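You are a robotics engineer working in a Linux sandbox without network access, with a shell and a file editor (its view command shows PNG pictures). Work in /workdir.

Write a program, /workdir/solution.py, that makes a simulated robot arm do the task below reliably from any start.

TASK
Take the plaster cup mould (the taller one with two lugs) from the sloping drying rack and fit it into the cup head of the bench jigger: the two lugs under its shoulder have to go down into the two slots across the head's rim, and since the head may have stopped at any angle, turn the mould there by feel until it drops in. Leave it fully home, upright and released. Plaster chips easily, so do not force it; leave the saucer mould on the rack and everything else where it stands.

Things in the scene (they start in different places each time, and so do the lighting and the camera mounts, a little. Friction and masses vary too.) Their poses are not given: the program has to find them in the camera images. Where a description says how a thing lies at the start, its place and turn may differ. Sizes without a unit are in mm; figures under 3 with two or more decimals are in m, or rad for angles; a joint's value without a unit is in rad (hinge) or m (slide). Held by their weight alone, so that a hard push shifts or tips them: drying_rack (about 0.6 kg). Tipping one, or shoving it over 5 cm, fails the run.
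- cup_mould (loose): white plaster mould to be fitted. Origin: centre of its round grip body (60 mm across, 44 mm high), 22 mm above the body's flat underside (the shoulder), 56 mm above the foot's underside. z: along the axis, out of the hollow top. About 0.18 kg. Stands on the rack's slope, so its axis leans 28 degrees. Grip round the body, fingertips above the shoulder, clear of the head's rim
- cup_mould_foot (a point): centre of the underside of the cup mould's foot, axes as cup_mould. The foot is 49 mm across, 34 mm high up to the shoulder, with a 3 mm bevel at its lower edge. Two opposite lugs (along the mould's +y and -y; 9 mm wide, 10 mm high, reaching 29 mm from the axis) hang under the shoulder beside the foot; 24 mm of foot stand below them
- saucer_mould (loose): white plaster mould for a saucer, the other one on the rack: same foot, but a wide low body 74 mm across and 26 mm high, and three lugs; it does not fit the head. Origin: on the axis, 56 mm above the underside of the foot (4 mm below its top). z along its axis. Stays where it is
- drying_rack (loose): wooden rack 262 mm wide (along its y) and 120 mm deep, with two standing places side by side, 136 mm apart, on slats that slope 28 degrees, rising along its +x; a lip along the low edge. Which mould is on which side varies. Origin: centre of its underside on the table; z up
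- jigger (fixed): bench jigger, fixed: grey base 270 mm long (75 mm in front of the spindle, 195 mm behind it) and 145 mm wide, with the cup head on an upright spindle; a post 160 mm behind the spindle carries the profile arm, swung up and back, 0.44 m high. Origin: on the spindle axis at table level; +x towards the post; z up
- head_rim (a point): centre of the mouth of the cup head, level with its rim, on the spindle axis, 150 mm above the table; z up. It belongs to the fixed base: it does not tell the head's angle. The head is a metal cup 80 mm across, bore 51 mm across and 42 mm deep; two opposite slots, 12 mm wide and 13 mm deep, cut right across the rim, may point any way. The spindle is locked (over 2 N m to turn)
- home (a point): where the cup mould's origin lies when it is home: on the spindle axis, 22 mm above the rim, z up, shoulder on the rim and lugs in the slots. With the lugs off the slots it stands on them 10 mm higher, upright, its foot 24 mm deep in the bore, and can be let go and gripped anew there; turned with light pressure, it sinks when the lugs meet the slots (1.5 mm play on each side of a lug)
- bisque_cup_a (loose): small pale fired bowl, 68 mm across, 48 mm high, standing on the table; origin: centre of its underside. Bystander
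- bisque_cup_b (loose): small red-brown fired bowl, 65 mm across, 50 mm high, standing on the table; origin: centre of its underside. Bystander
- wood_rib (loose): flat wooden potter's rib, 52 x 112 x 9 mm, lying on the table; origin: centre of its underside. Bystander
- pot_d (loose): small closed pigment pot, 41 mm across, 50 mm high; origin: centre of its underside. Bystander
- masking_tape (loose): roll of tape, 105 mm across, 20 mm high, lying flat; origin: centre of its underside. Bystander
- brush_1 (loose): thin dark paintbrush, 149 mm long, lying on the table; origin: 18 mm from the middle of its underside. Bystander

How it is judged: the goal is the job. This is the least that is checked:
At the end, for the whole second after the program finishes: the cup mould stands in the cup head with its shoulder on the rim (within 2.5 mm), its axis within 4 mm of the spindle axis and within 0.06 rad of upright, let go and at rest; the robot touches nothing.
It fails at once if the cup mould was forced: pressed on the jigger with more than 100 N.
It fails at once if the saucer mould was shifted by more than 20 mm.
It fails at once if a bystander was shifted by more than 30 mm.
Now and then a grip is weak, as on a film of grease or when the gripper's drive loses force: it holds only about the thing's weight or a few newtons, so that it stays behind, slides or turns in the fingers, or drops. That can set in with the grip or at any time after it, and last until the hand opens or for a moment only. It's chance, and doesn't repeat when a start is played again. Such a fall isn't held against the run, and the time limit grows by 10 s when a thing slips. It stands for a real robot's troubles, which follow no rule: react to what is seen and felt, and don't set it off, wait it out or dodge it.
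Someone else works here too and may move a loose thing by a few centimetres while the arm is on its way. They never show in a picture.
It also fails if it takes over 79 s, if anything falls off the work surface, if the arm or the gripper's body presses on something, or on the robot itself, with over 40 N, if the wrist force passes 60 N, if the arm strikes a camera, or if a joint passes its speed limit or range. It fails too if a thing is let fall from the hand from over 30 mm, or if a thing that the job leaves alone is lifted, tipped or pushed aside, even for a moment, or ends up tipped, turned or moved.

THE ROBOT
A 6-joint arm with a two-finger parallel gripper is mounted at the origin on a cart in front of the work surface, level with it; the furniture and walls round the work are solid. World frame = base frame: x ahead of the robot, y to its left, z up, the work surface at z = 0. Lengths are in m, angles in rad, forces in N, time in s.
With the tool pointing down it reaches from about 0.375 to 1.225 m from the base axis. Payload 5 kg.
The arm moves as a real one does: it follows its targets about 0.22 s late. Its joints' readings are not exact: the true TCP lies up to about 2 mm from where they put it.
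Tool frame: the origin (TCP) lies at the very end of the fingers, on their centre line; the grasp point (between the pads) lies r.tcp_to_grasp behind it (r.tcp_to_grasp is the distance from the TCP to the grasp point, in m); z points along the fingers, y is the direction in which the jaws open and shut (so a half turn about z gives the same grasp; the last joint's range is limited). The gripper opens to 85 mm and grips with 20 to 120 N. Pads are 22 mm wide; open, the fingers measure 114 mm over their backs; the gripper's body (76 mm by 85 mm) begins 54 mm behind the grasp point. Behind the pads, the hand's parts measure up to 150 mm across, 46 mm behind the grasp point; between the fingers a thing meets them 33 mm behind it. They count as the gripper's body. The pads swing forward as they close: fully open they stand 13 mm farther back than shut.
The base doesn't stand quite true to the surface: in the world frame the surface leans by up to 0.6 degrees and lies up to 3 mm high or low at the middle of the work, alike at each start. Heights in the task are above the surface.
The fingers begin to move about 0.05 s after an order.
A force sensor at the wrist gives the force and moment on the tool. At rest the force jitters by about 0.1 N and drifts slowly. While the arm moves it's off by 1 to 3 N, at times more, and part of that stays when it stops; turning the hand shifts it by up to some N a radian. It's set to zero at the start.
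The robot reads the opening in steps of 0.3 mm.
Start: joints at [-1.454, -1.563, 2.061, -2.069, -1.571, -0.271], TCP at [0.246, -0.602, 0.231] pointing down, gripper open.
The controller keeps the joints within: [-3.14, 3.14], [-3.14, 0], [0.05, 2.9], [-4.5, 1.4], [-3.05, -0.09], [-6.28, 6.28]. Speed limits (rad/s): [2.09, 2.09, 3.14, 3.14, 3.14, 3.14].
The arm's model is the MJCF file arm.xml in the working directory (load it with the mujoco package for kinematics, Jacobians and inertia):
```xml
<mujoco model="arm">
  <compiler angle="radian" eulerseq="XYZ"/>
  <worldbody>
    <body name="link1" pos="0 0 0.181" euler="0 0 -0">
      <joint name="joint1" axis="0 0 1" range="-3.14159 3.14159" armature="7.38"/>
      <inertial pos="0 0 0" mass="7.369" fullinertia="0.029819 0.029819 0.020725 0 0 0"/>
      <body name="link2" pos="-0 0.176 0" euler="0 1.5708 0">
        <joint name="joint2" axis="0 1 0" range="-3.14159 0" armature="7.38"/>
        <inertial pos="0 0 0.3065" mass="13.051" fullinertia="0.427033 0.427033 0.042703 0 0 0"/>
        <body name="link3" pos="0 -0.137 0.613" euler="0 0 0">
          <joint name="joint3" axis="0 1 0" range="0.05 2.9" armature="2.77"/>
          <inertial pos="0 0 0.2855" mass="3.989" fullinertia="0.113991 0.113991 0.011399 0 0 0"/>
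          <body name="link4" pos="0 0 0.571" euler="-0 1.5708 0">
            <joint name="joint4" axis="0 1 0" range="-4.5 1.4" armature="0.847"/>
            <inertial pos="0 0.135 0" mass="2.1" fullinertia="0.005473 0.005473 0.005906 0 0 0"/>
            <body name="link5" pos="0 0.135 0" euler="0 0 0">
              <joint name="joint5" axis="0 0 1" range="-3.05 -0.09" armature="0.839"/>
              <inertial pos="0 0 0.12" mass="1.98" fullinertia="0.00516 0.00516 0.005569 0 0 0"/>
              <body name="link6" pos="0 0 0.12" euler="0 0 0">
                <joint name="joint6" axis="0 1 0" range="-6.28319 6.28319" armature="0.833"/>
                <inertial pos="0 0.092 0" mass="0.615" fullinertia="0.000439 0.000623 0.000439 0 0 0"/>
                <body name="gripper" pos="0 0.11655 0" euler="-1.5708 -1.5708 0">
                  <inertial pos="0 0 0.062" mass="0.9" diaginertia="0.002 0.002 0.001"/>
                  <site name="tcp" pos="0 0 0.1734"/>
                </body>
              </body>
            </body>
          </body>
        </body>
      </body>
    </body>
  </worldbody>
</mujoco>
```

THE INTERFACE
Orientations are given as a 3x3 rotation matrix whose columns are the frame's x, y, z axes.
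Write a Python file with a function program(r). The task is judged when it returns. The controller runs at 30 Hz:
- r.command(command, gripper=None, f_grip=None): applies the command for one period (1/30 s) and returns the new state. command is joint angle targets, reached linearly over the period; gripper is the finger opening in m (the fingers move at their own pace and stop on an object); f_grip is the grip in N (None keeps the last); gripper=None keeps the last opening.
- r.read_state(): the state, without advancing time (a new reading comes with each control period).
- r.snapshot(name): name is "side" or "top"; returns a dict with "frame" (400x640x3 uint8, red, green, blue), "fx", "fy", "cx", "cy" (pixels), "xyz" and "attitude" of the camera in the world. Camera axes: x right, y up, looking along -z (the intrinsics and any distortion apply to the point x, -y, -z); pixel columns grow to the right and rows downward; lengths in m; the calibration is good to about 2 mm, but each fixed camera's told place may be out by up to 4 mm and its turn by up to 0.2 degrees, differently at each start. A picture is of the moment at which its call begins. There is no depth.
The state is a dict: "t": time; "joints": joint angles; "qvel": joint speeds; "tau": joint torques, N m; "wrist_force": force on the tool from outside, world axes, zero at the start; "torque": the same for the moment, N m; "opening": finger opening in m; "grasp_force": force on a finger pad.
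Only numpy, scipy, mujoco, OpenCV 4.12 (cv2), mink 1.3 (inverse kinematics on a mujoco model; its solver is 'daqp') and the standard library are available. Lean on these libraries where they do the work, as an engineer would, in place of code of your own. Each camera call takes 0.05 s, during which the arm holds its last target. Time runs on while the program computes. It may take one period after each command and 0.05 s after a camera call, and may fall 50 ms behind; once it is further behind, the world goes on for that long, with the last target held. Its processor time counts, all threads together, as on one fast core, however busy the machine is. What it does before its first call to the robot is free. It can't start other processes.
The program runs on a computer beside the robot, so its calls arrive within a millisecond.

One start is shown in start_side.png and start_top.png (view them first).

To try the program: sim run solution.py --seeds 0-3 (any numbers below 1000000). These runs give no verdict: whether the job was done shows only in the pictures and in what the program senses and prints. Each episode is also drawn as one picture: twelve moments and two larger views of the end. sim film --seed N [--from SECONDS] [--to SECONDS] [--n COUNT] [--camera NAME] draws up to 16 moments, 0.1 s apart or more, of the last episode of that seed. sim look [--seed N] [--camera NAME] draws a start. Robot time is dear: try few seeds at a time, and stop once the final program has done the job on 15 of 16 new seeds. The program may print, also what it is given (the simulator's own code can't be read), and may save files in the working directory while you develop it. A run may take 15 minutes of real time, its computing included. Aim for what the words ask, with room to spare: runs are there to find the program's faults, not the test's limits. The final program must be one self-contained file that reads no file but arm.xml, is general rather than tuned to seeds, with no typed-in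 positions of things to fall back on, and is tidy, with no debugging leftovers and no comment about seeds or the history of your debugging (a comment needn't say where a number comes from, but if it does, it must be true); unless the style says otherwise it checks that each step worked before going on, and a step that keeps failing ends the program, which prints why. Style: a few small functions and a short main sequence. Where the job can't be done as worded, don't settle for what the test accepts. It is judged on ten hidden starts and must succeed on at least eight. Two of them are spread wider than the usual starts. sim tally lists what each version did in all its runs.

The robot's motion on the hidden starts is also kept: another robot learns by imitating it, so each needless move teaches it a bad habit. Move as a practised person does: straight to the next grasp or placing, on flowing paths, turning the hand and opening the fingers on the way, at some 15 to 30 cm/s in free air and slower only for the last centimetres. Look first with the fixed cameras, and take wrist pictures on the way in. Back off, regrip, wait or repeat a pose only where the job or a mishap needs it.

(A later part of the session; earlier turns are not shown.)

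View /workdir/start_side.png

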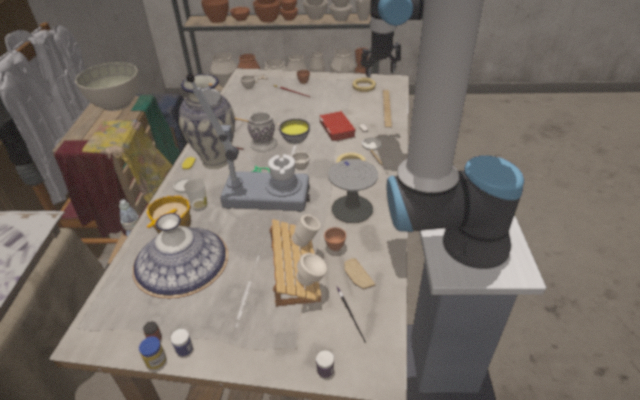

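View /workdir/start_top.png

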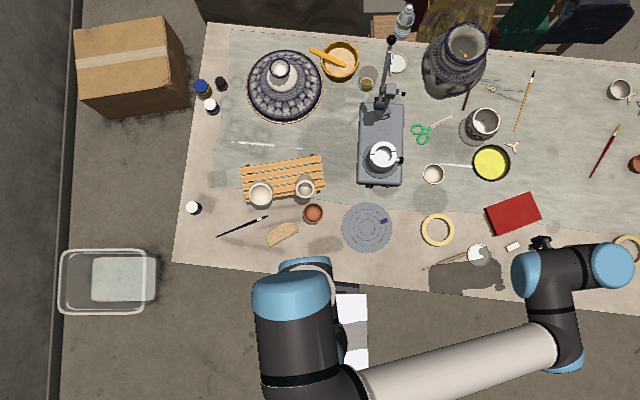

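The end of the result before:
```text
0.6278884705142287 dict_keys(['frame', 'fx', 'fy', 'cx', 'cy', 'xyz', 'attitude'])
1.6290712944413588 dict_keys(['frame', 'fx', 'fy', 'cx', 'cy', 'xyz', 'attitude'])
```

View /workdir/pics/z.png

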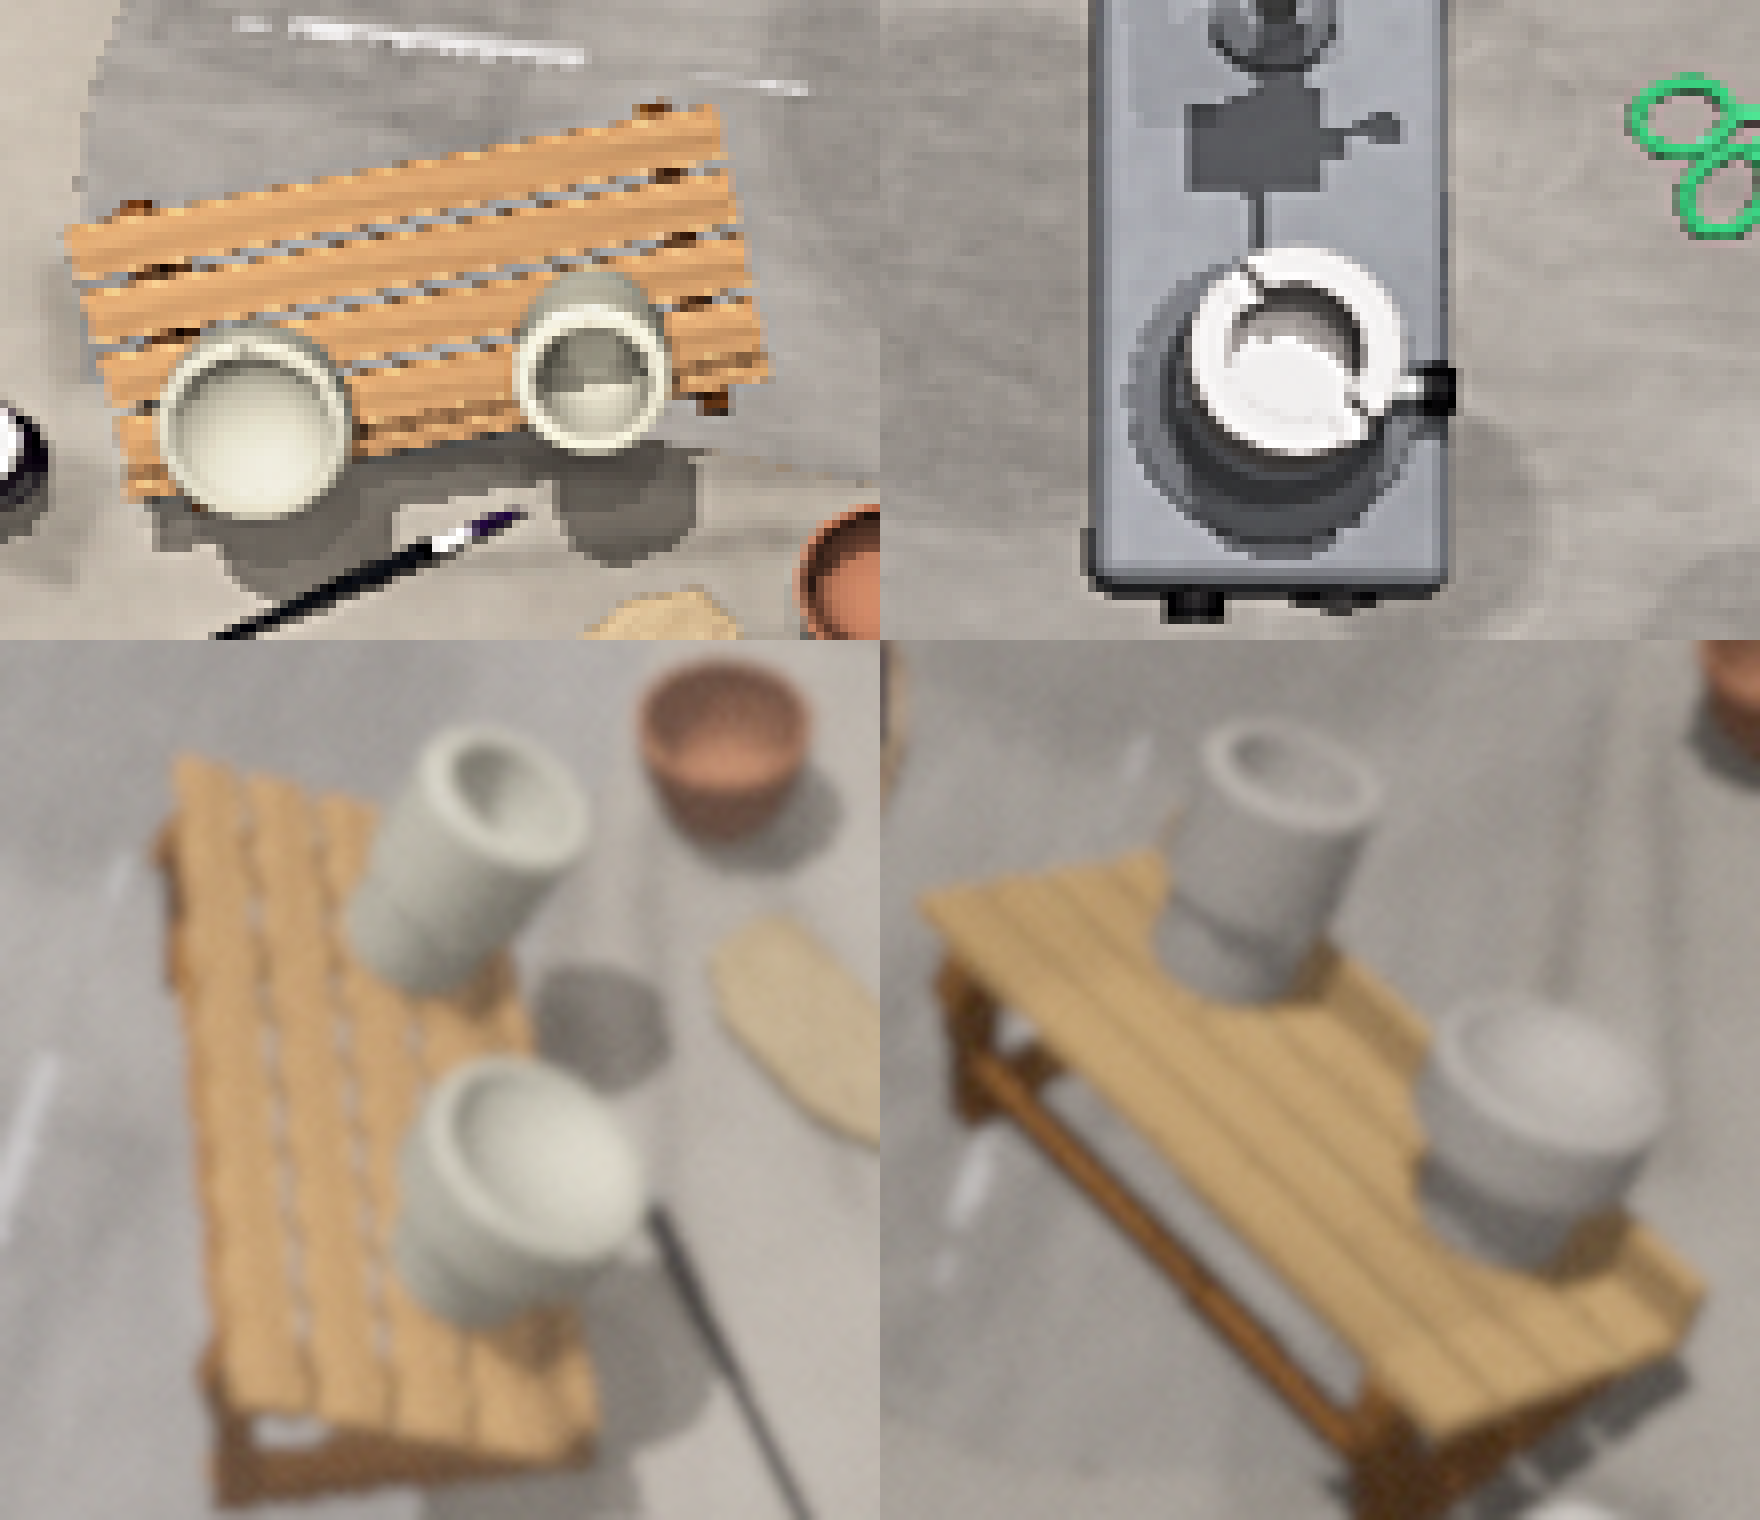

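```bash
cd /workdir; cat > vis0.py <<'E'
import pickle,cv2,numpy as np
from scipy.optimize import minimize
from scipy.spatial.transform import Rotation as Rot
SL=np.radians(28)
class View:
    def __init__(s,d):
        s.d=d; s.img=d['frame'].astype(np.float32); s.eye=np.array(d['xyz']); s.R=np.array(d['attitude'])*[1,-1,-1]
        s.f=np.array([d['fx'],d['fy']]); s.c=np.array([d['cx'],d['cy']])
    def proj(s,P):
        q=(P-s.eye)@s.R; return q[...,:2]/q[...,2:]*s.f+s.c
    def back(s,uv,z):
        ray=s.R@np.append((uv-s.c)/s.f,1); return s.eye+ray*(z-s.eye[2])/ray[2]
def samp(img,uv):
    uv=uv.astype(np.float32); sh=uv.shape[:-1]
    o=cv2.remap(img,uv.reshape(-1,sh[-1],2),None,cv2.INTER_LINEAR,borderMode=cv2.BORDER_REPLICATE)
    return o.reshape(sh+img.shape[2:])
def load(s):
    d=pickle.load(open(f'data/seed{s}.pkl','rb')); return View(d['top0']),View(d['side0'])
def wood(v):
    r,g,b=v.img.transpose(2,0,1); return np.clip(((r-b)/(r+g+b+1)-.12)/.08,0,1)
def coarse_rack(top):
    st=.004; xs=np.arange(.25,1.0,st); ys=np.arange(-.7,.7,st)
    P=np.stack(np.broadcast_arrays(xs[:,None],ys[None],.05),-1)
    m=samp(wood(top),top.proj(P)); g=np.arange(-42,43)*st; X,Y=np.meshgrid(g,g,indexing='ij'); best=[]
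    for a in np.radians(np.arange(-90,90,5)):
        u=X*np.cos(a)+Y*np.sin(a); w=-X*np.sin(a)+Y*np.cos(a)
        k=np.where((abs(u)<.06)&(abs(w)<.131),1,np.where((abs(u)<.08)&(abs(w)<.151),-1,0)).astype(np.float32)
        sc=cv2.filter2D(m,-1,k); i,j=np.unravel_index(sc.argmax(),sc.shape); best.append((sc.max()/(k>0).sum(),xs[i],ys[j],a))
    return max(best)
if __name__=='__main__':
    T=[];S=[]
    for s in range(24):
        top,side=load(s); sc,x,y,a=coarse_rack(top); print(s,np.round([sc,x,y,np.degrees(a)],3))
        R=Rot.from_euler('z',a).as_matrix()@Rot.from_euler('y',-SL).as_matrix()
        u=np.arange(.11,-.13,-.001); w=np.arange(.17,-.17,-.001)
        P=np.array([x,y,.05])+u[:,None,None]*R[:,0]+w[None,:,None]*R[:,1]
        if s<12:
            T.append(np.vstack([samp(top.img,top.proj(P)),samp(side.img,side.proj(P))]))
    cv2.imwrite('pics/z.png',np.vstack([np.hstack(T[i:i+6]) for i in (0,6)])[...,::-1])
E
python vis0.py
```

View /workdir/pics/z.png

```text
0 [ 0.687  0.802  0.56  10.   ]
1 [ 0.694  0.402 -0.672  5.   ]
2 [ 0.699  0.402 -0.676  5.   ]
3 [ 0.691  0.402 -0.672  5.   ]
4 [ 0.685  0.398 -0.672  5.   ]
5 [ 0.682  0.394 -0.668  5.   ]
6 [ 0.695  0.402 -0.676  5.   ]
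7 [ 0.689  0.402 -0.672  5.   ]
8 [ 0.695  0.398 -0.672  5.   ]
9 [ 0.687  0.402 -0.668  5.   ]
10 [ 0.678  0.398 -0.668  5.   ]
11 [ 0.694  0.394 -0.672  5.   ]
12 [ 0.68   0.398 -0.668  5.   ]
13 [ 0.694  0.402 -0.672  5.   ]
14 [ 0.678  0.398 -0.668  5.   ]
15 [ 0.674  0.398 -0.672  5.   ]
16 [ 0.685  0.398 -0.672  5.   ]
17 [ 0.7    0.398 -0.672  5.   ]
18 [ 0.66   0.402 -0.668  5.   ]
19 [ 0.666  0.402 -0.668  5.   ]
20 [ 0.703  0.398 -0.684  0.   ]
21 [ 0.682  0.402 -0.668  5.   ]
22 [ 0.697  0.398 -0.672  5.   ]
23 [ 0.7    0.398 -0.672  5.   ]
[ WARN:0@2.625] global loadsave.cpp:1063 imwrite_ Unsupported depth image for selected encoder is fallbacked to CV_8U.
```

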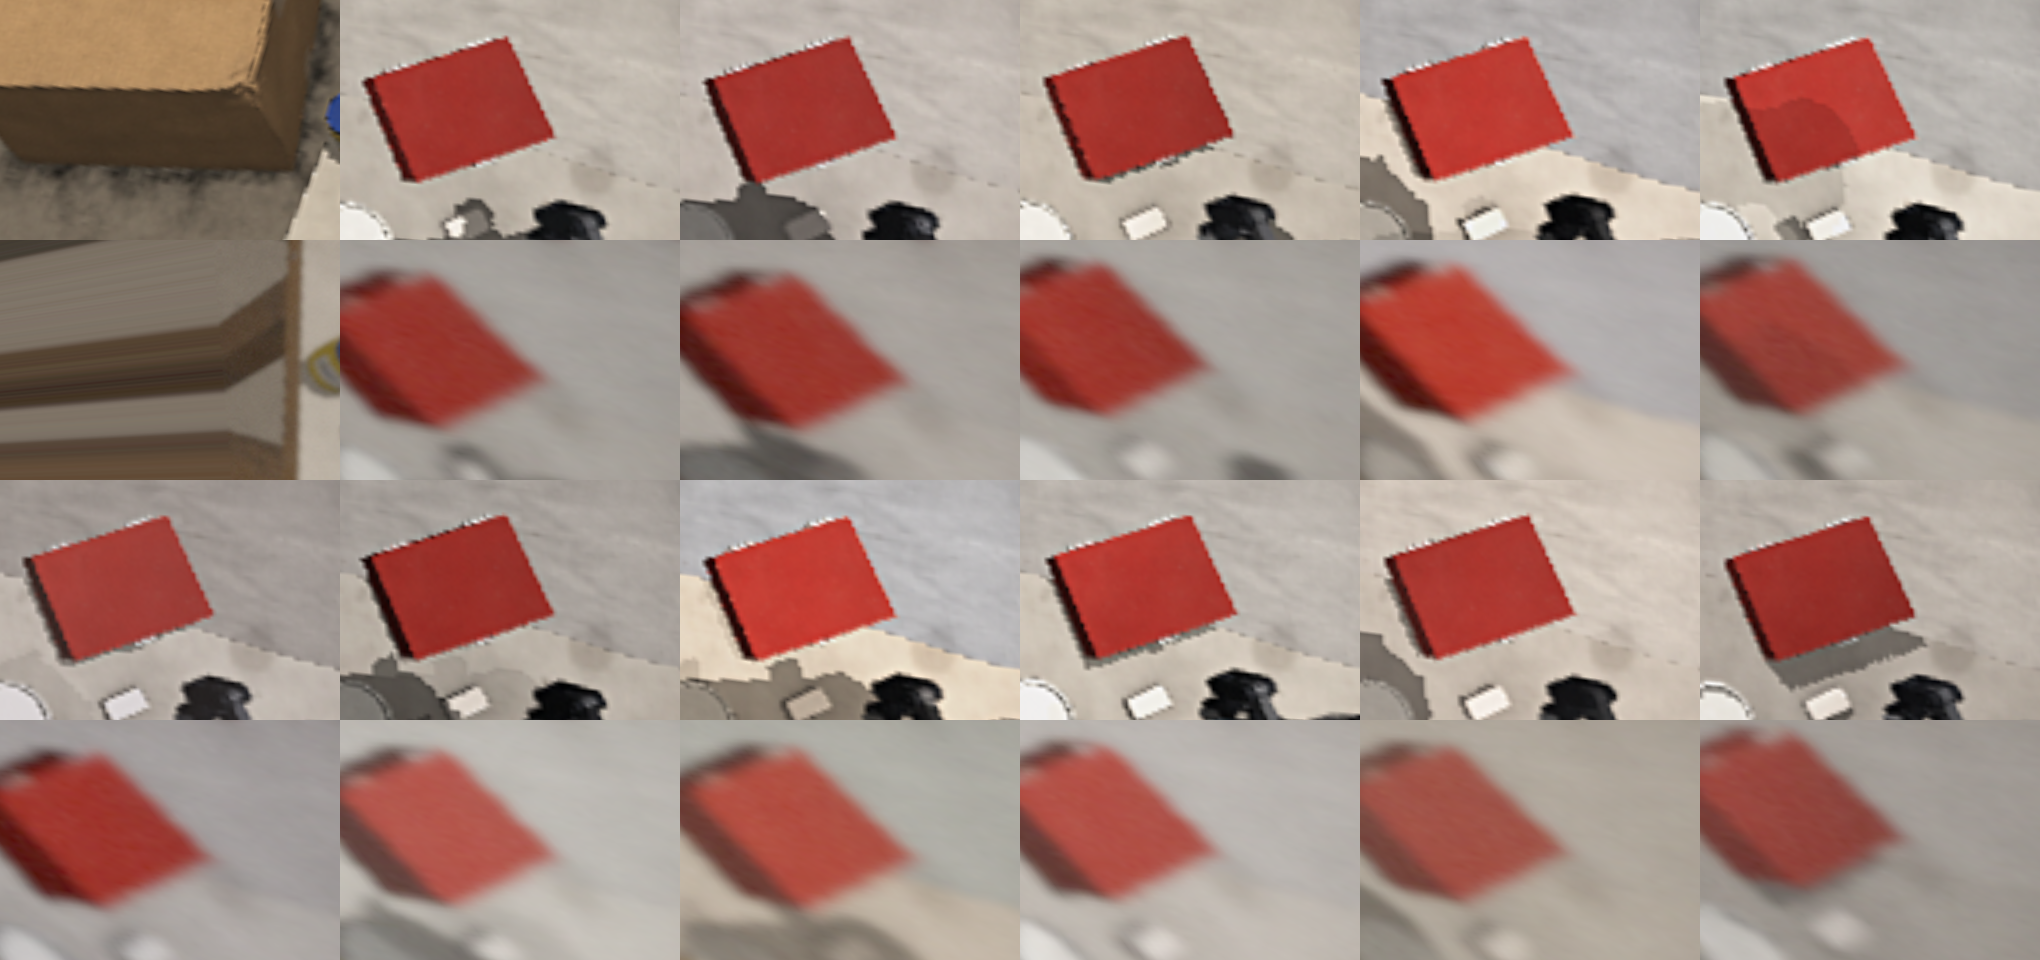

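```bash
cd /workdir; python - <<'E'
s=open('vis0.py').read()
s=s.replace("return np.clip(((r-b)/(r+g+b+1)-.12)/.08,0,1)","return np.clip(((r-b)/(r+g+b+1)-.11)/.07,0,1)*((g-b)>.3*(r-b))")
s=s.replace("def coarse_rack(top):","def coarse_rack(top,side):").replace("m=samp(wood(top),top.proj(P));","m=(samp(wood(top),top.proj(P))*samp(wood(side),side.proj(P)));").replace("coarse_rack(top);","coarse_rack(top,side);").replace("cv2.BORDER_REPLICATE","cv2.BORDER_CONSTANT")
open('vis0.py','w').write(s)
E
python vis0.py
```

View /workdir/pics/z.png

```text
0 [ 0.5    0.502  0.2   20.   ]
1 [ 0.364  0.598  0.152 15.   ]
2 [ 0.389  0.542  0.252 45.   ]
3 [ 0.406  0.586  0.212 10.   ]
4 [ 0.406  0.486  0.144 20.   ]
5 [ 0.435  0.554  0.152 30.   ]
6 [ 0.39   0.566  0.22  45.   ]
7 [ 0.474  0.47   0.228 20.   ]
8 [ 0.357  0.546  0.24  30.   ]
9 [ 0.353  0.53   0.2   10.   ]
10 [  0.287   0.486   0.124 -10.   ]
11 [ 0.369  0.578  0.068 25.   ]
12 [ 0.412  0.478  0.12  30.   ]
13 [ 0.434  0.61   0.092 30.   ]
14 [ 0.427  0.534  0.28  10.   ]
15 [0.318 0.478 0.18  0.   ]
16 [ 0.506  0.506  0.22  30.   ]
17 [0.446 0.502 0.116 5.   ]
18 [ 0.465  0.534  0.244 40.   ]
19 [ 0.422  0.59   0.268 15.   ]
20 [ 0.435  0.462  0.212 20.   ]
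21 [ 0.387  0.598  0.188 30.   ]
22 [  0.265   0.974  -0.092 -90.   ]
23 [ 0.509  0.538  0.208 25.   ]
[ WARN:0@2.568] global loadsave.cpp:1063 imwrite_ Unsupported depth image for selected encoder is fallbacked to CV_8U.
```

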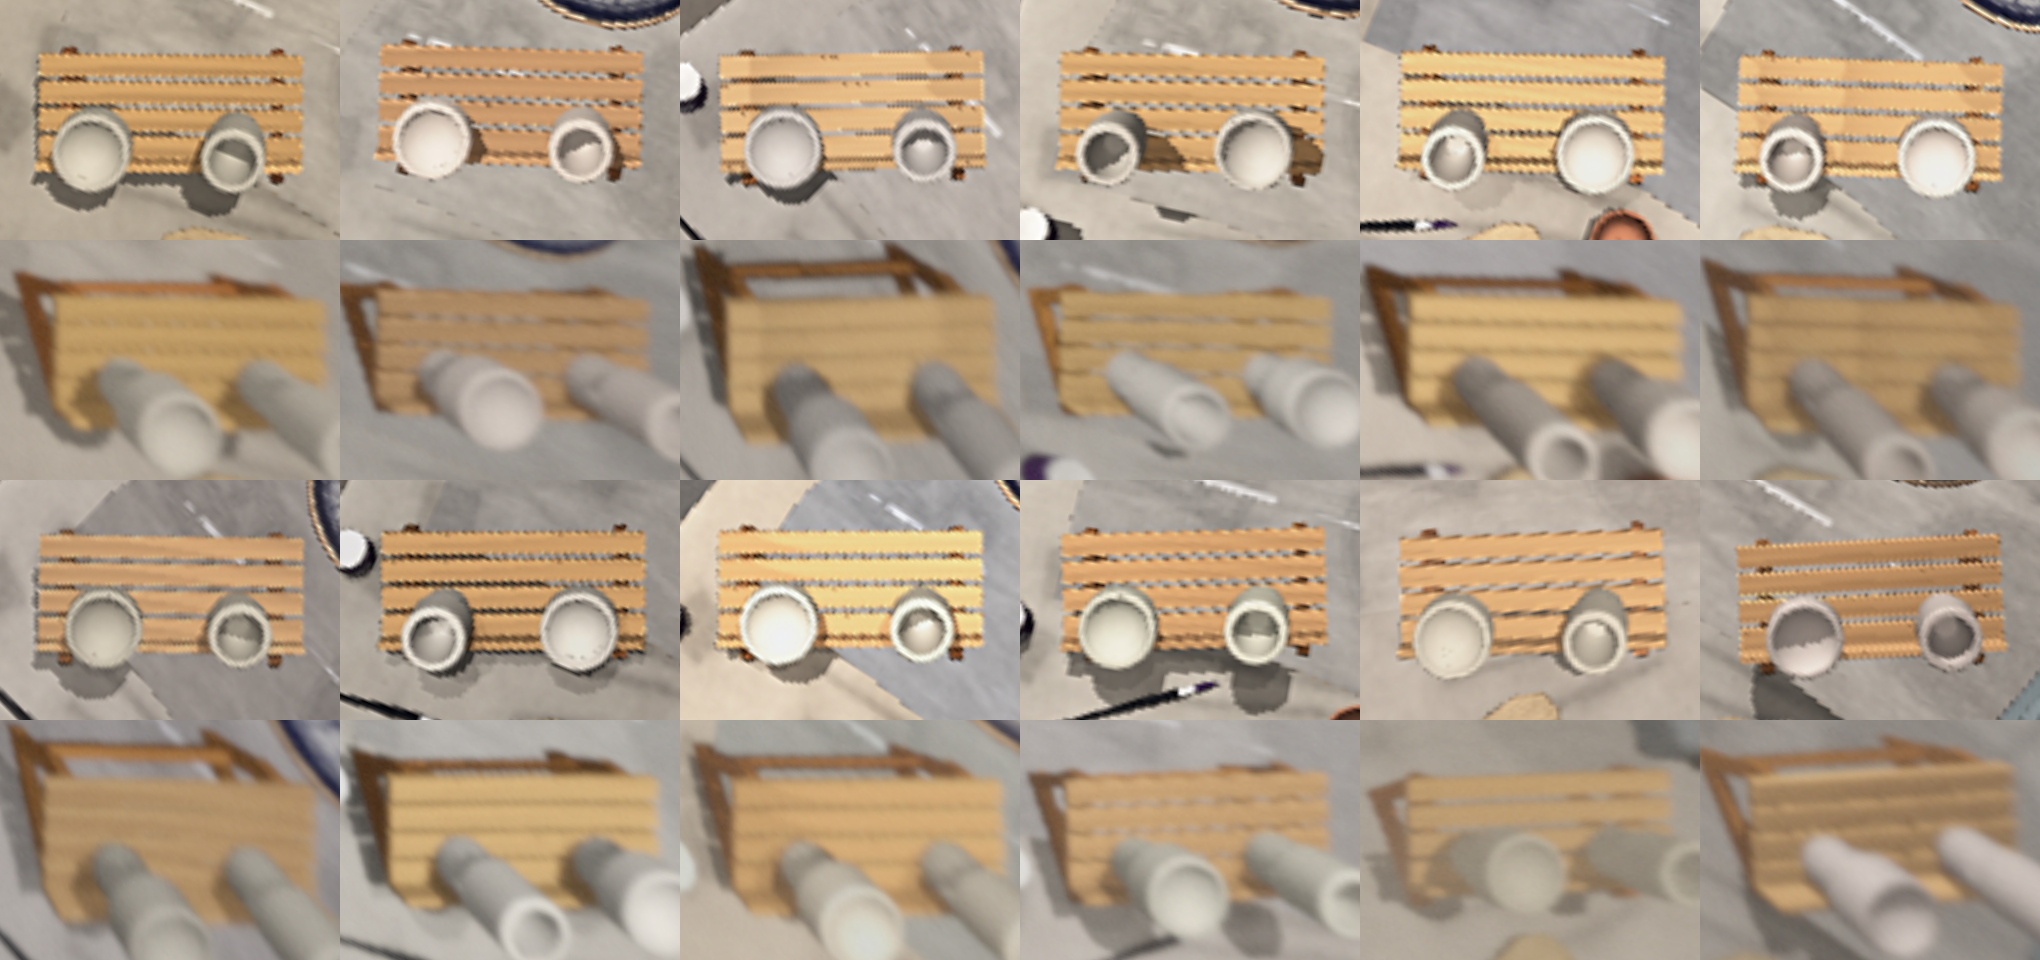

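```bash
cd /workdir; cat > vis1.py <<'E'
from vis0 import *
def frame(a): return Rot.from_euler('z',a).as_matrix()@Rot.from_euler('y',-SL).as_matrix()
def edge(v,P,T,w=None):
    uv=v.proj(P); t=v.proj(P+1e-3*T)-uv; n=t[...,::-1]*[1,-1]/np.linalg.norm(t,axis=-1,keepdims=True)
    d=samp(v.img,uv+n*.8)-samp(v.img,uv-n*.8)
    return np.sqrt(np.linalg.norm(d,axis=-1)+2).mean(-1)
def circle(c,R,r,n=48):
    a=np.arange(n)*2*np.pi/n; e=np.c_[np.cos(a),np.sin(a),0*a]@R.T
    return c+r*e,np.cross(R[:,2],e)
def rackc(x,y,z,a,lo=-.06,hi=.06):
    R=frame(a); s=np.linspace(lo+.01,hi,14); w=np.linspace(-.131,.131,40)
    P=np.r_[np.c_[s,0*s+.131,0*s],np.c_[s,0*s-.131,0*s],np.c_[0*w+hi,w,0*w]]
    T=np.r_[np.tile([1,0,0],(28,1)),np.tile([0,1,0],(40,1))]
    return P@R.T+[x,y,z],T@R.T
def rackw(v,p,lo=-.06,hi=.06):
    P,T=rackc(*p); R=frame(p[3]); N=np.r_[np.tile(R[:,1],(14,1)),np.tile(-R[:,1],(14,1)),np.tile(R[:,0],(40,1))]
    W=v.W
    return sum((samp(W,v.proj(P-k*N))-samp(W,v.proj(P+k*N))).mean() for k in (.002,.005,.009))
def nm(f,x0,st):
    x0=np.array(x0,float); o=minimize(lambda x:-f(x),x0,method='Nelder-Mead',options=dict(initial_simplex=np.r_[[x0],x0+np.diag(st)],xatol=1e-5,fatol=1e-4)); return o.x,-o.fun
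def grid(f,x0,rng,st):
    g=np.stack(np.meshgrid(*[np.arange(-r,r+1e-9,s) for r,s in zip(rng,st)]),-1).reshape(-1,len(x0))+x0
    b=g[np.argmax([f(x) for x in g])]; return nm(f,b,np.array(st)/2)
if __name__=='__main__':
  out=[]
  for s in range(24):
    if s==22: continue
    top,side=load(s); sc,x,y,a=coarse_rack(top,side); top.W=wood(top)
    z=.068
    p,_=nm(lambda p:rackw(top,[p[0],p[1],z,p[2]]),[x,y,a],[.004,.004,.03])
    p,s1=nm(lambda p:edge(top,*rackc(p[0],p[1],z,p[2])),p,[.001,.001,.005])
    q,s2=grid(lambda p:edge(side,*rackc(p[0],p[1],z,p[2])),p,[.008,.01,0],[.002,.002,.01])
    R=frame(p[2]); o=np.array([p[0],p[1],z]); res={}
    for sg in(1,-1):
        for r,h in((.03,.078),(.037,.06)):
            f=lambda u:edge(top,*circle(o+R@[u[0],u[1],h],R,r))
            res[sg,r]=grid(f,[-.025,sg*.068],[.014,.014],[.002,.002])
    sg=1 if res[1,.03][1]+res[-1,.037][1]>res[-1,.03][1]+res[1,.037][1] else -1
    u=res[sg,.03][0]; c=o+R@[u[0],u[1],.078]
    ri=grid(lambda r:edge(top,*circle(c,R,r[0])),[.02],[.004],[.001])[0]
    d,s3=grid(lambda d:edge(side,*circle(c+[d[0],d[1],0],R,.03))+edge(side,*circle(c+[d[0],d[1],0],R,ri[0])),[0,0],[.012,.016],[.002,.002])
    row=np.r_[(q-p)[:2]*1e3,np.degrees(q-p)[2],u*1e3,res[-sg,.037][0]*1e3,ri*1e3,d*1e3,c[2]*1e3]; out.append(row)
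    print(s,np.round(row,1),np.round([res[sg,.03][1],res[sg,.037][1],res[-sg,.037][1],res[-sg,.03][1]],1))
  print(np.round(np.median(out,0),1),np.round(np.std(out,0),1))
E
python vis1.py | cat
```

```text
0 [ 6.10e+00  1.00e-01 -6.00e-01 -1.68e+01 -6.76e+01 -1.68e+01  6.70e+01
  2.24e+01  2.40e+00  4.20e+00  1.29e+02] [11.3  8.3 11.2  8.8]
1 [ -5.1  18.7  -0.7 -16.4 -70.6 -16.   71.2  22.1  -6.1  18.1 129.2] [11.2  7.5 11.2  9.1]
2 [  4.7  12.4  -0.5 -15.5 -66.9 -16.6  67.   22.1   0.3   8.5 129.6] [10.   7.6 12.2  9.1]
3 [  1.5  16.4   0.7 -16.1  68.  -15.2 -65.8  21.6   1.1  16.4 129.3] [10.9  8.   9.9  9.9]
4 [  3.6   9.1   0.4 -15.1  68.3 -15.  -63.9  22.5   0.8   8.2 129.8] [11.6  8.5 12.7  9.4]
5 [ 7.700e+00  1.050e+01  1.000e-01 -1.520e+01  7.100e+01 -1.610e+01
 -6.460e+01  2.220e+01  5.100e+00  9.700e+00  1.297e+02] [13.1  9.3 11.5  8.8]
6 [  4.3  13.9  -0.3 -15.9 -63.  -16.2  64.7  22.4  -0.9  12.7 129.4] [10.5  7.7  9.5  8.3]
7 [  3.3   9.8   0.4 -16.8  65.7 -15.1 -68.1  22.2  -0.8   8.5 129. ] [13.5  9.5 12.9  9.7]
8 [ 3.900e+00  2.600e+00 -3.000e-01 -1.610e+01 -6.990e+01 -1.580e+01
  6.580e+01  2.210e+01  1.000e-01  9.000e-01  1.293e+02] [12.5  8.7 13.4  9.7]
9 [  4.1  12.8   0.4 -15.9 -65.2 -16.3  67.   22.3  -3.3  16.8 129.4] [12.6  8.8 12.2  9.8]
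10 [ -1.2  13.9  -0.8 -18.3 -64.9 -16.8  70.3  22.6  -0.4  11.2 128.3] [10.8  7.6  9.4  7.1]
11 [  6.8  11.7  -0.5 -15.  -69.2 -13.6  67.5  21.   13.8   5.7 129.8] [8.3 7.4 9.3 9.5]
12 [  4.7   7.    1.2 -16.3 -69.9 -17.2  63.1  22.4   8.    8.4 129.2] [13.3  8.3 12.8  9.6]
13 [ -3.2   9.3  -0.3 -15.3  66.4 -16.  -68.   22.3  -5.2   6.9 129.7] [10.7  7.3 11.1  8.2]
14 [  6.3   3.6  -0.  -16.1 -67.1 -20.7  68.7  22.5   5.3   5.3 129.3] [11.7  8.1 12.   8.3]
15 [  0.8   7.8   0.6 -15.3  69.3 -14.  -64.7  22.3  -1.2   9.  129.7] [12.1  8.5 12.2  9.3]
16 [ 5.100e+00  2.800e+00  1.000e-01 -1.610e+01 -6.280e+01 -1.610e+01
  6.600e+01  2.230e+01  3.300e+00  1.600e+00  1.293e+02] [9.5 7.3 9.8 8.3]
17 [  7.5   5.8  -1.2 -17.7  64.5 -17.2 -67.1  22.2   4.5   7.8 128.5] [13.1  8.7 12.7  9.6]
18 [  2.7   9.2   0.5 -15.2 -64.9 -17.2  65.5  21.9  -0.8   7.9 129.7] [11.3  7.3 13.3  9.5]
19 [  9.2   5.4   0.5 -17.1  70.4 -16.8 -65.3  22.5   2.7   5.5 128.9] [10.6  8.7  8.2  7.1]
20 [ 7.100e+00  1.040e+01 -1.000e-01 -1.480e+01  6.810e+01 -1.470e+01
 -7.180e+01  2.240e+01  6.300e+00  9.600e+00  1.299e+02] [12.9  7.9 11.9  9.2]
21 [ 9.600e+00  5.000e+00  1.000e-01 -1.590e+01  6.470e+01 -1.620e+01
 -7.150e+01  2.230e+01 -1.040e+01  1.040e+01  1.294e+02] [10.   7.7  9.9  8.6]
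23 [  4.1  13.5  -1.2 -19.2 -68.1 -15.4  67.5  22.7   0.2  11.4 127.8] [ 8.   7.7 10.3  9. ]
[  4.3   9.3  -0.  -16.1 -63.  -16.1  64.7  22.3   0.3   8.5 129.3] [ 3.6  4.6  0.6  1.1 66.8  1.4 66.5  0.3  4.9  4.3  0.5]
```

```bash
cd /workdir; cat > part_vision.py <<'E'
"""Take the cup mould from the drying rack and seat it in the jigger's cup head."""
import cv2
import mink
import mujoco
import numpy as np
from scipy.interpolate import BPoly
from scipy.spatial.transform import Rotation, Slerp

X, Y, Z = np.eye(3)
DT = 1 / 30

# Moulds as (outer radius, radius of the hollow, height of the top over the origin).
CUP = (0.030, 0.0222, 0.022)
SAUCER = (0.037, 0.031, 0.004)
SHOULDER, SOLE, FOOT_RADIUS, LUG_HEIGHT = 0.022, 0.056, 0.0245, 0.010
# The rack; its frame lies in the middle of the slats' surface, x up the slope.
SLOPE = Rotation.from_euler("y", -28, degrees=True).as_matrix()
RACK_HALF_DEPTH, RACK_HALF_WIDTH, SLATS_HEIGHT = 0.060, 0.131, 0.059
STANDING_PLACE = np.array([-0.019, 0.068, SOLE])
# The jigger's head.
RIM_HEIGHT, RIM_RADIUS, BORE_RADIUS = 0.150, 0.040, 0.0255


class Failure(Exception):
    """A step that cannot be completed."""


def unit(v):
    return v / np.linalg.norm(v, axis=-1, keepdims=True)


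def turn(angle):
    """Rotation matrix (or matrices) about the vertical."""
    return Rotation.from_rotvec(np.multiply.outer(angle, Z)).as_matrix()


# ---------------------------------------------------------------- seeing

class View:
    """One calibrated picture."""

    def __init__(self, shot):
        self.image = shot["frame"].astype(np.float32)
        self.eye = np.asarray(shot["xyz"])
        self.axes = np.asarray(shot["attitude"]) * [1, -1, -1]
        self.focal = np.array([shot["fx"], shot["fy"]])
        self.centre = np.array([shot["cx"], shot["cy"]])

    def project(self, points):
        local = (points - self.eye) @ self.axes
        return local[..., :2] / local[..., 2:] * self.focal + self.centre

    def sample(self, pixels):
        return cv2.remap(self.image, pixels.astype(np.float32), None, cv2.INTER_LINEAR)

    def contrast(self, points, tangents):
        """Mean edge strength across each of a batch of contours."""
        pixels = self.project(points)
        across = 0.8 * unit(self.project(points + 1e-3 * tangents) - pixels)[..., ::-1] * [1, -1]
        step = self.sample(pixels + across) - self.sample(pixels - across)
        return np.sqrt(np.linalg.norm(step, axis=-1) + 2).mean(axis=-1)


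def arc(radius, height, span=np.pi):
    """Points and tangents of a circle about z, or of its part within span of +x."""
    count = max(2, int(radius * span / 0.002))
    a = span * ((2 * np.arange(count) + 1) / count - 1)
    return np.array([np.c_[radius * np.cos(a), radius * np.sin(a), 0 * a + height],
                     np.c_[-np.sin(a), np.cos(a), 0 * a]])


def line(a, b):
    """Points and tangents of a straight edge."""
    points = np.linspace(a, b, max(2, int(np.linalg.norm(np.subtract(b, a)) / 0.004)))
    return np.array([points, np.broadcast_to(unit(np.subtract(b, a)), points.shape)])


def mould_contour(view, origin, axis, shape=CUP):
    """The edges of a mould that this view can see, relative to the mould's origin."""
    radius, hollow, top = shape
    sight = unit(view.eye - origin)
    across = unit(np.cross(axis, sight))
    facing = np.cross(across, axis)
    rise = sight @ axis / (sight @ facing)
    foot_top = -SHOULDER - max(rise, 0) * np.sqrt(radius ** 2 - FOOT_RADIUS ** 2)
    sole = 0.002 - SOLE
    edges = [line([0, y, -SHOULDER], [0, y, top]) for y in (-radius, radius)] if abs(rise) < 3 else []
    edges.append(arc(radius, -SHOULDER, np.pi / 2))
    if rise > 0:
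        edges += [arc(radius, top), arc(hollow, top)]
    else:
        edges += [arc(radius, top, np.pi / 2), arc(FOOT_RADIUS, sole)]
    if foot_top > sole:
        edges += [line([0, y, sole], [0, y, foot_top]) for y in (-FOOT_RADIUS, FOOT_RADIUS)]
        edges.append(arc(FOOT_RADIUS, sole, np.pi / 2))
    return np.concatenate(edges, axis=1) @ [facing, across, axis]


def rack_contour(yaw):
    """The high edge and the two ends of the slats."""
    d, w = RACK_HALF_DEPTH, RACK_HALF_WIDTH
    edges = [line([d, -w, 0], [d, w, 0])] + [line([0.01 - d, y, 0], [d, y, 0]) for y in (-w, w)]
    return np.concatenate(edges, axis=1) @ (turn(yaw) @ SLOPE).T


def fit(view, contour, place, reach, swing=0.0, axes=(X, Y)):
    """Slide (along axes) and swing a contour onto the picture's edges: place, turn, score."""
    best = np.zeros(3)
    span = np.array([*np.broadcast_to(reach, 2), swing])
    step = np.array([0.0025, 0.0025, 0.025])
    for _ in range(4):
        ticks = [b + s * np.arange(-round(r / s), round(r / s) + 1) for b, r, s in zip(best, span, step)]
        tries = np.stack(np.meshgrid(*ticks), axis=-1).reshape(-1, 3)
        points, tangents = contour[:, None] @ turn(-tries[:, 2])
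        scores = view.contrast(points + (place + tries[:, :2] @ axes)[:, None], tangents)
        best = tries[scores.argmax()]
        span, step = step * (span > 0) / 2, step / 2
    return place + best[:2] @ axes, best[2], scores.max()


def table_grid(height, step):
    """Points of a level plane across the arm's reach."""
    xs, ys = np.arange(0.25, 1.0, step), np.arange(-0.7, 0.7, step)
    return np.stack(np.broadcast_arrays(xs[:, None], ys, height), axis=-1)


def peaks(scores, grid, count):
    """The places of the highest local maxima of a score map."""
    tops = scores == cv2.dilate(scores, np.ones((15, 15)))
    return grid[tops][np.argsort(-scores[tops])[:count]]


def blend(from_top, from_side):
    """Weigh the two cameras' estimates; the side camera judges its own depth (y) poorly."""
    return from_top + [0.45, 0.35, 0] * (from_side - from_top)


def find_head(top, side):
    """The centre of the head's rim as each camera places it: a bright ring on a darker base."""
    grid = table_grid(RIM_HEIGHT, 0.002)
    light = np.log(top.sample(top.project(grid)).min(axis=-1) + 20)
    distance = 0.002 * np.hypot(*np.mgrid[-25:26, -25:26])
    ring = (distance > BORE_RADIUS + 0.002) & (distance < RIM_RADIUS - 0.001)
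    around = (distance > RIM_RADIUS + 0.001) & (distance < RIM_RADIUS + 0.008)
    scores = cv2.filter2D(light, -1, ring / ring.sum() - around / around.sum())
    contour = np.concatenate([arc(RIM_RADIUS, 0), arc(BORE_RADIUS, 0)], axis=1)
    found = []
    for guess in peaks(scores, grid, 5):
        from_top, _, top_score = fit(top, contour, guess, 0.003)
        from_side, _, side_score = fit(side, contour, from_top, 0.013)
        found.append((top_score + side_score, from_top, from_side))
    found.sort(key=lambda f: -f[0])
    return found


def wood(view, points):
    """How much the colour seen at these points is that of the rack, 0 to 1."""
    red, green, blue = np.moveaxis(view.sample(view.project(points)), -1, 0)
    warmth = (red - blue) / (red + green + blue + 1)
    hue = (green - blue) / (abs(red - blue) + 1)
    return np.clip((warmth - 0.11) / 0.06, 0, 1) * (hue > 0.3)


def find_rack(top, side):
    """Rough place and yaw (up to a half turn) of the slats, by their colour in both views."""
    grid = table_grid(SLATS_HEIGHT + 0.01, 0.005)
    mask = wood(top, grid) * cv2.dilate(wood(side, grid), np.ones((7, 7)))
    cells = 0.005 * np.moveaxis(np.mgrid[-34:35, -34:35], 0, -1)
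    found = []
    for yaw in np.radians(np.arange(-90, 90, 6)):
        outside = (abs(cells @ turn(yaw)[:2, :2]) - [RACK_HALF_DEPTH, RACK_HALF_WIDTH]).max(axis=-1)
        kernel = 2.0 * (outside < 0) - (outside < 0.02)
        scores = cv2.filter2D(mask, -1, kernel / (outside < 0).sum())
        found.append((scores.max(), grid.reshape(-1, 3)[scores.argmax()] * [1, 1, 0] + SLATS_HEIGHT * Z, yaw))
    return max(found, key=lambda f: f[0])


def read_rack(top, rack, yaw):
    """Fit the rack and both moulds in the top view, trying either slope and either side."""
    found = []
    for yaw in (yaw, yaw + np.pi):
        place, swing, score = fit(top, rack_contour(yaw), rack, 0.015, 0.1)
        frame = turn(yaw + swing) @ SLOPE
        for side in (1, -1):
            fits = []
            for shape, y in ((CUP, side), (SAUCER, -side)):
                guess = place + frame @ (STANDING_PLACE * [1, y, 1])
                fits.append(fit(top, mould_contour(top, guess, frame[:, 2], shape), guess, (0.005, 0.045), axes=frame.T[:2]))
            found.append((score + fits[0][2] + fits[1][2], place, yaw + swing, fits[0][0]))
    found.sort(key=lambda f: -f[0])
    return found
E
cat > t1.py <<'E'
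from part_vision import *
import pickle,time
np.set_printoptions(suppress=True,precision=1,linewidth=200)
rows=[]
for s in range(24):
    d=pickle.load(open(f'data/seed{s}.pkl','rb')); top,side=View(d['top0']),View(d['side0'])
    t=time.process_time(); H=find_head(top,side); t1=time.process_time()
    sc,rack,yaw=find_rack(top,side);t2=time.process_time(); F=read_rack(top,rack,yaw); t3=time.process_time()
    _,rack,yaw,cup=F[0]; fr=turn(yaw)@SLOPE
    rs,sw,rsc=fit(side,rack_contour(yaw),rack,.015)
    cs,_,csc=fit(side,mould_contour(side,cup,fr[:,2]),cup,.015)
    csc2=fit(side,mould_contour(side,cup,fr[:,2]),cup,.06)
    row=np.r_[H[0][1][:2],(H[0][2]-H[0][1])[:2],(rs-rack)[:2],(cs-cup)[:2],((cup-rack)@fr)[:2],cup]*1e3; rows.append(row)
    print(s,row,np.array([np.degrees(yaw),H[0][0],H[1][0],sc*10,F[0][0],F[1][0],rsc,csc,1e3*np.linalg.norm(csc2[0]-cs)]),np.array([t1-t,t2-t1,t3-t2])*1e3//1)
rows=np.array(rows);print(rows.mean(0),rows.std(0),(rows[:,6:8]-rows[:,2:4]).std(0),(rows[:,6:8]-rows[:,4:6]).std(0),sep='\n')
E
OMP_NUM_THREADS=1 python t1.py
```

```text
0 [ 575.4 -143.4    3.4   -9.7   16.3   -5.6    2.2   -7.8  -17.7  -65.2  479.   121.1  100.1] [19.4 17.9 11.8  5.8 28.  22.9  6.2  4.5  0. ] [ 60.  66. 101.]
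1 [ 598.6 -247.4   -5.3    9.1   -5.     8.8   -6.2    6.3  -17.4  -71.1  573.5   72.8  100.3] [13.3 17.9 10.9  5.6 27.9 22.9  5.4  5.   0. ] [45. 65. 82.]
2 [ 568.  -170.9   -0.3   -4.7    3.8    4.4    0.3   -1.3  -17.1  -67.4  559.4  169.7  100.4] [46.2 18.6 11.3  5.6 28.8 23.3  6.2  4.9  0. ] [43. 62. 87.]
3 [560.3 -94.3   1.9  10.    1.2   7.8   0.    6.9 -17.1  68.6 528.2 270.4 100.4] [ 8.6 18.2 11.3  5.4 28.1 23.8  5.4  4.7  0. ] [46. 67. 89.]
4 [ 578.3 -200.6    2.5   -2.5    2.8    0.    -0.6   -1.3  -15.6   68.9  420.3  192.4  101.1] [18.7 21.  12.4  5.3 30.8 25.7  7.   6.1  0. ] [43. 61. 83.]
5 [ 574.3 -171.7    6.9    1.6    7.2    2.2    3.7    0.6  -16.5   70.8  473.6  190.   100.7] [28.2 18.7 11.7  5.4 30.5 24.9  5.6  4.7  0. ] [40. 62. 88.]
6 [ 585.6 -107.1   -1.9    2.2    4.1    5.9   -1.2    0.   -17.1  -63.9  574.7  138.5  100.4] [44.3 18.  11.5  5.5 27.1 22.6  5.7  4.6  0. ] [45. 66. 83.]
7 [ 565.7 -184.    -0.3   -2.5    2.2    1.9   -1.9   -0.3  -16.8   66.4  406.2  270.8  100.6] [20.3 19.9 12.   6.  30.4 25.4  7.2  6.2  0. ] [41. 59. 81.]
8 [ 547.3 -165.7   -0.3  -11.9    2.2   -5.3   -0.6   -8.8  -17.1  -70.5  542.8  155.7  100.4] [30.  19.4 11.6  4.9 31.3 25.8  5.9  4.9  0. ] [41. 58. 83.]
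9 [ 560.3 -160.6   -2.8   10.     3.1    5.3   -3.7    6.2  -17.4  -65.2  500.1  122.4  100.3] [11.6 19.9 11.9  5.6 30.1 24.5  5.8  5.2  0. ] [42. 62. 84.]
10 [ 587.1 -168.     0.6    4.1   -1.9    5.    -1.6    0.9  -18.7  -65.5  430.6   62.2   99.7] [-7.8 18.4 10.7  5.  26.4 22.1  4.8  4.1  0. ] [43. 60. 78.]
11 [ 522.  -168.6   13.4   -2.2   11.2   10.9    8.4  -17.2  -18.1  106.7  947.8  447.8  100. ] [243.6  16.9  10.4   5.3  11.6  11.5   3.4   2.9  26. ] [38. 56. 72.]
12 [ 562.6 -168.6    3.1   -2.8    3.4   -2.2    0.6   -2.5  -18.1  -70.5  474.    36.6  100. ] [31.1 19.6 12.1  5.7 30.3 24.9  6.2  5.1  0. ] [40. 53. 73.]
13 [ 563.7 -183.7   -4.7   -3.1   14.7   -0.9   -5.3   -3.8  -17.4   67.1  536.9  130.3  100.3] [27.7 19.1 11.4  5.6 27.5 22.1  6.6  5.5  0. ] [42. 59. 87.]
14 [ 546.6 -196.3    5.    -4.4   16.9    2.8   -1.6   16.9  -25.6  -42.4  863.7  401.2   96.4] [76.3 18.6 11.2  5.4 12.  11.8  3.3  3.5 63.1] [44. 64. 82.]
15 [ 543.1 -138.3   -2.5   -0.3   -0.6    0.    -1.9   -0.6  -17.1   69.6  433.9  245.9  100.4] [-0.5 19.  11.8  5.4 28.7 23.6  5.7  5.8  0. ] [41. 61. 78.]
16 [ 576.  -145.7    3.4  -10.6    4.4   -5.3    2.5   -7.2  -17.1  -63.6  489.2  138.9  100.4] [26.8 18.3 11.   5.9 25.6 21.2  5.7  4.2  0. ] [43. 64. 80.]
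17 [ 562.9 -159.6    4.7   -1.9   10.    -3.1    3.4   -2.2  -18.7   65.2  448.8  175.    99.7] [ 6.  19.6 12.   5.4 29.7 24.6  5.9  5.5  0. ] [39. 59. 79.]
18 [572.6 -80.6  -0.6  -1.3  11.9   3.1  -1.2  -1.9 -17.8 -65.2 530.8 160.2 100.1] [37.1 18.6 11.1  5.7 29.3 23.5  6.3  5.1  0. ] [38. 57. 77.]
19 [ 580.6 -110.6    3.8   -5.     8.4   -2.8    1.9   -3.4  -17.4   70.8  524.   321.2  100.3] [14.  19.6 11.2  5.3 26.  22.2  5.8  5.   0. ] [40. 57. 76.]
20 [ 582.3 -238.3    7.5   -3.4    6.2    2.2    5.6    0.   -16.5   69.2  391.1  257.9  100.7] [18.9 17.3 10.9  5.7 30.8 24.7  6.5  6.4  0. ] [38. 55. 76.]
21 [546.9 -56.   -8.8  -1.6   8.4  -2.8  -8.8   0.9 -17.4  65.5 529.7 224.5 100.3] [27.5 19.9 11.6  5.5 27.1 22.4  6.9  5.2  0. ] [38. 56. 72.]
22 [ 583.7 -220.     0.     0.6   -0.6    0.6   -2.5   -0.3  -16.2  -69.9  458.3   71.5  100.8] [ 5.1 18.7 11.5  3.8 30.3 25.   5.9  5.1  0. ] [38. 55. 74.]
23 [ 554.3 -109.7    0.9    3.8   15.     5.3   -1.6    1.6  -19.3  -68.3  525.4  122.7   99.4] [26.2 18.8  9.7  5.7 25.  21.5  5.4  5.2  0. ] [41. 58. 75.]
[ 566.6 -157.9    1.2   -1.1    6.1    1.6   -0.4   -0.8  -17.7   -2.5  526.7  187.5  100.1]
[ 17.   46.6   4.6   5.6   5.9   4.5   3.7   6.2   1.8  68.9 125.8 100.6   0.9]
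[1.7 5.7]
[6.2 6.6]
```

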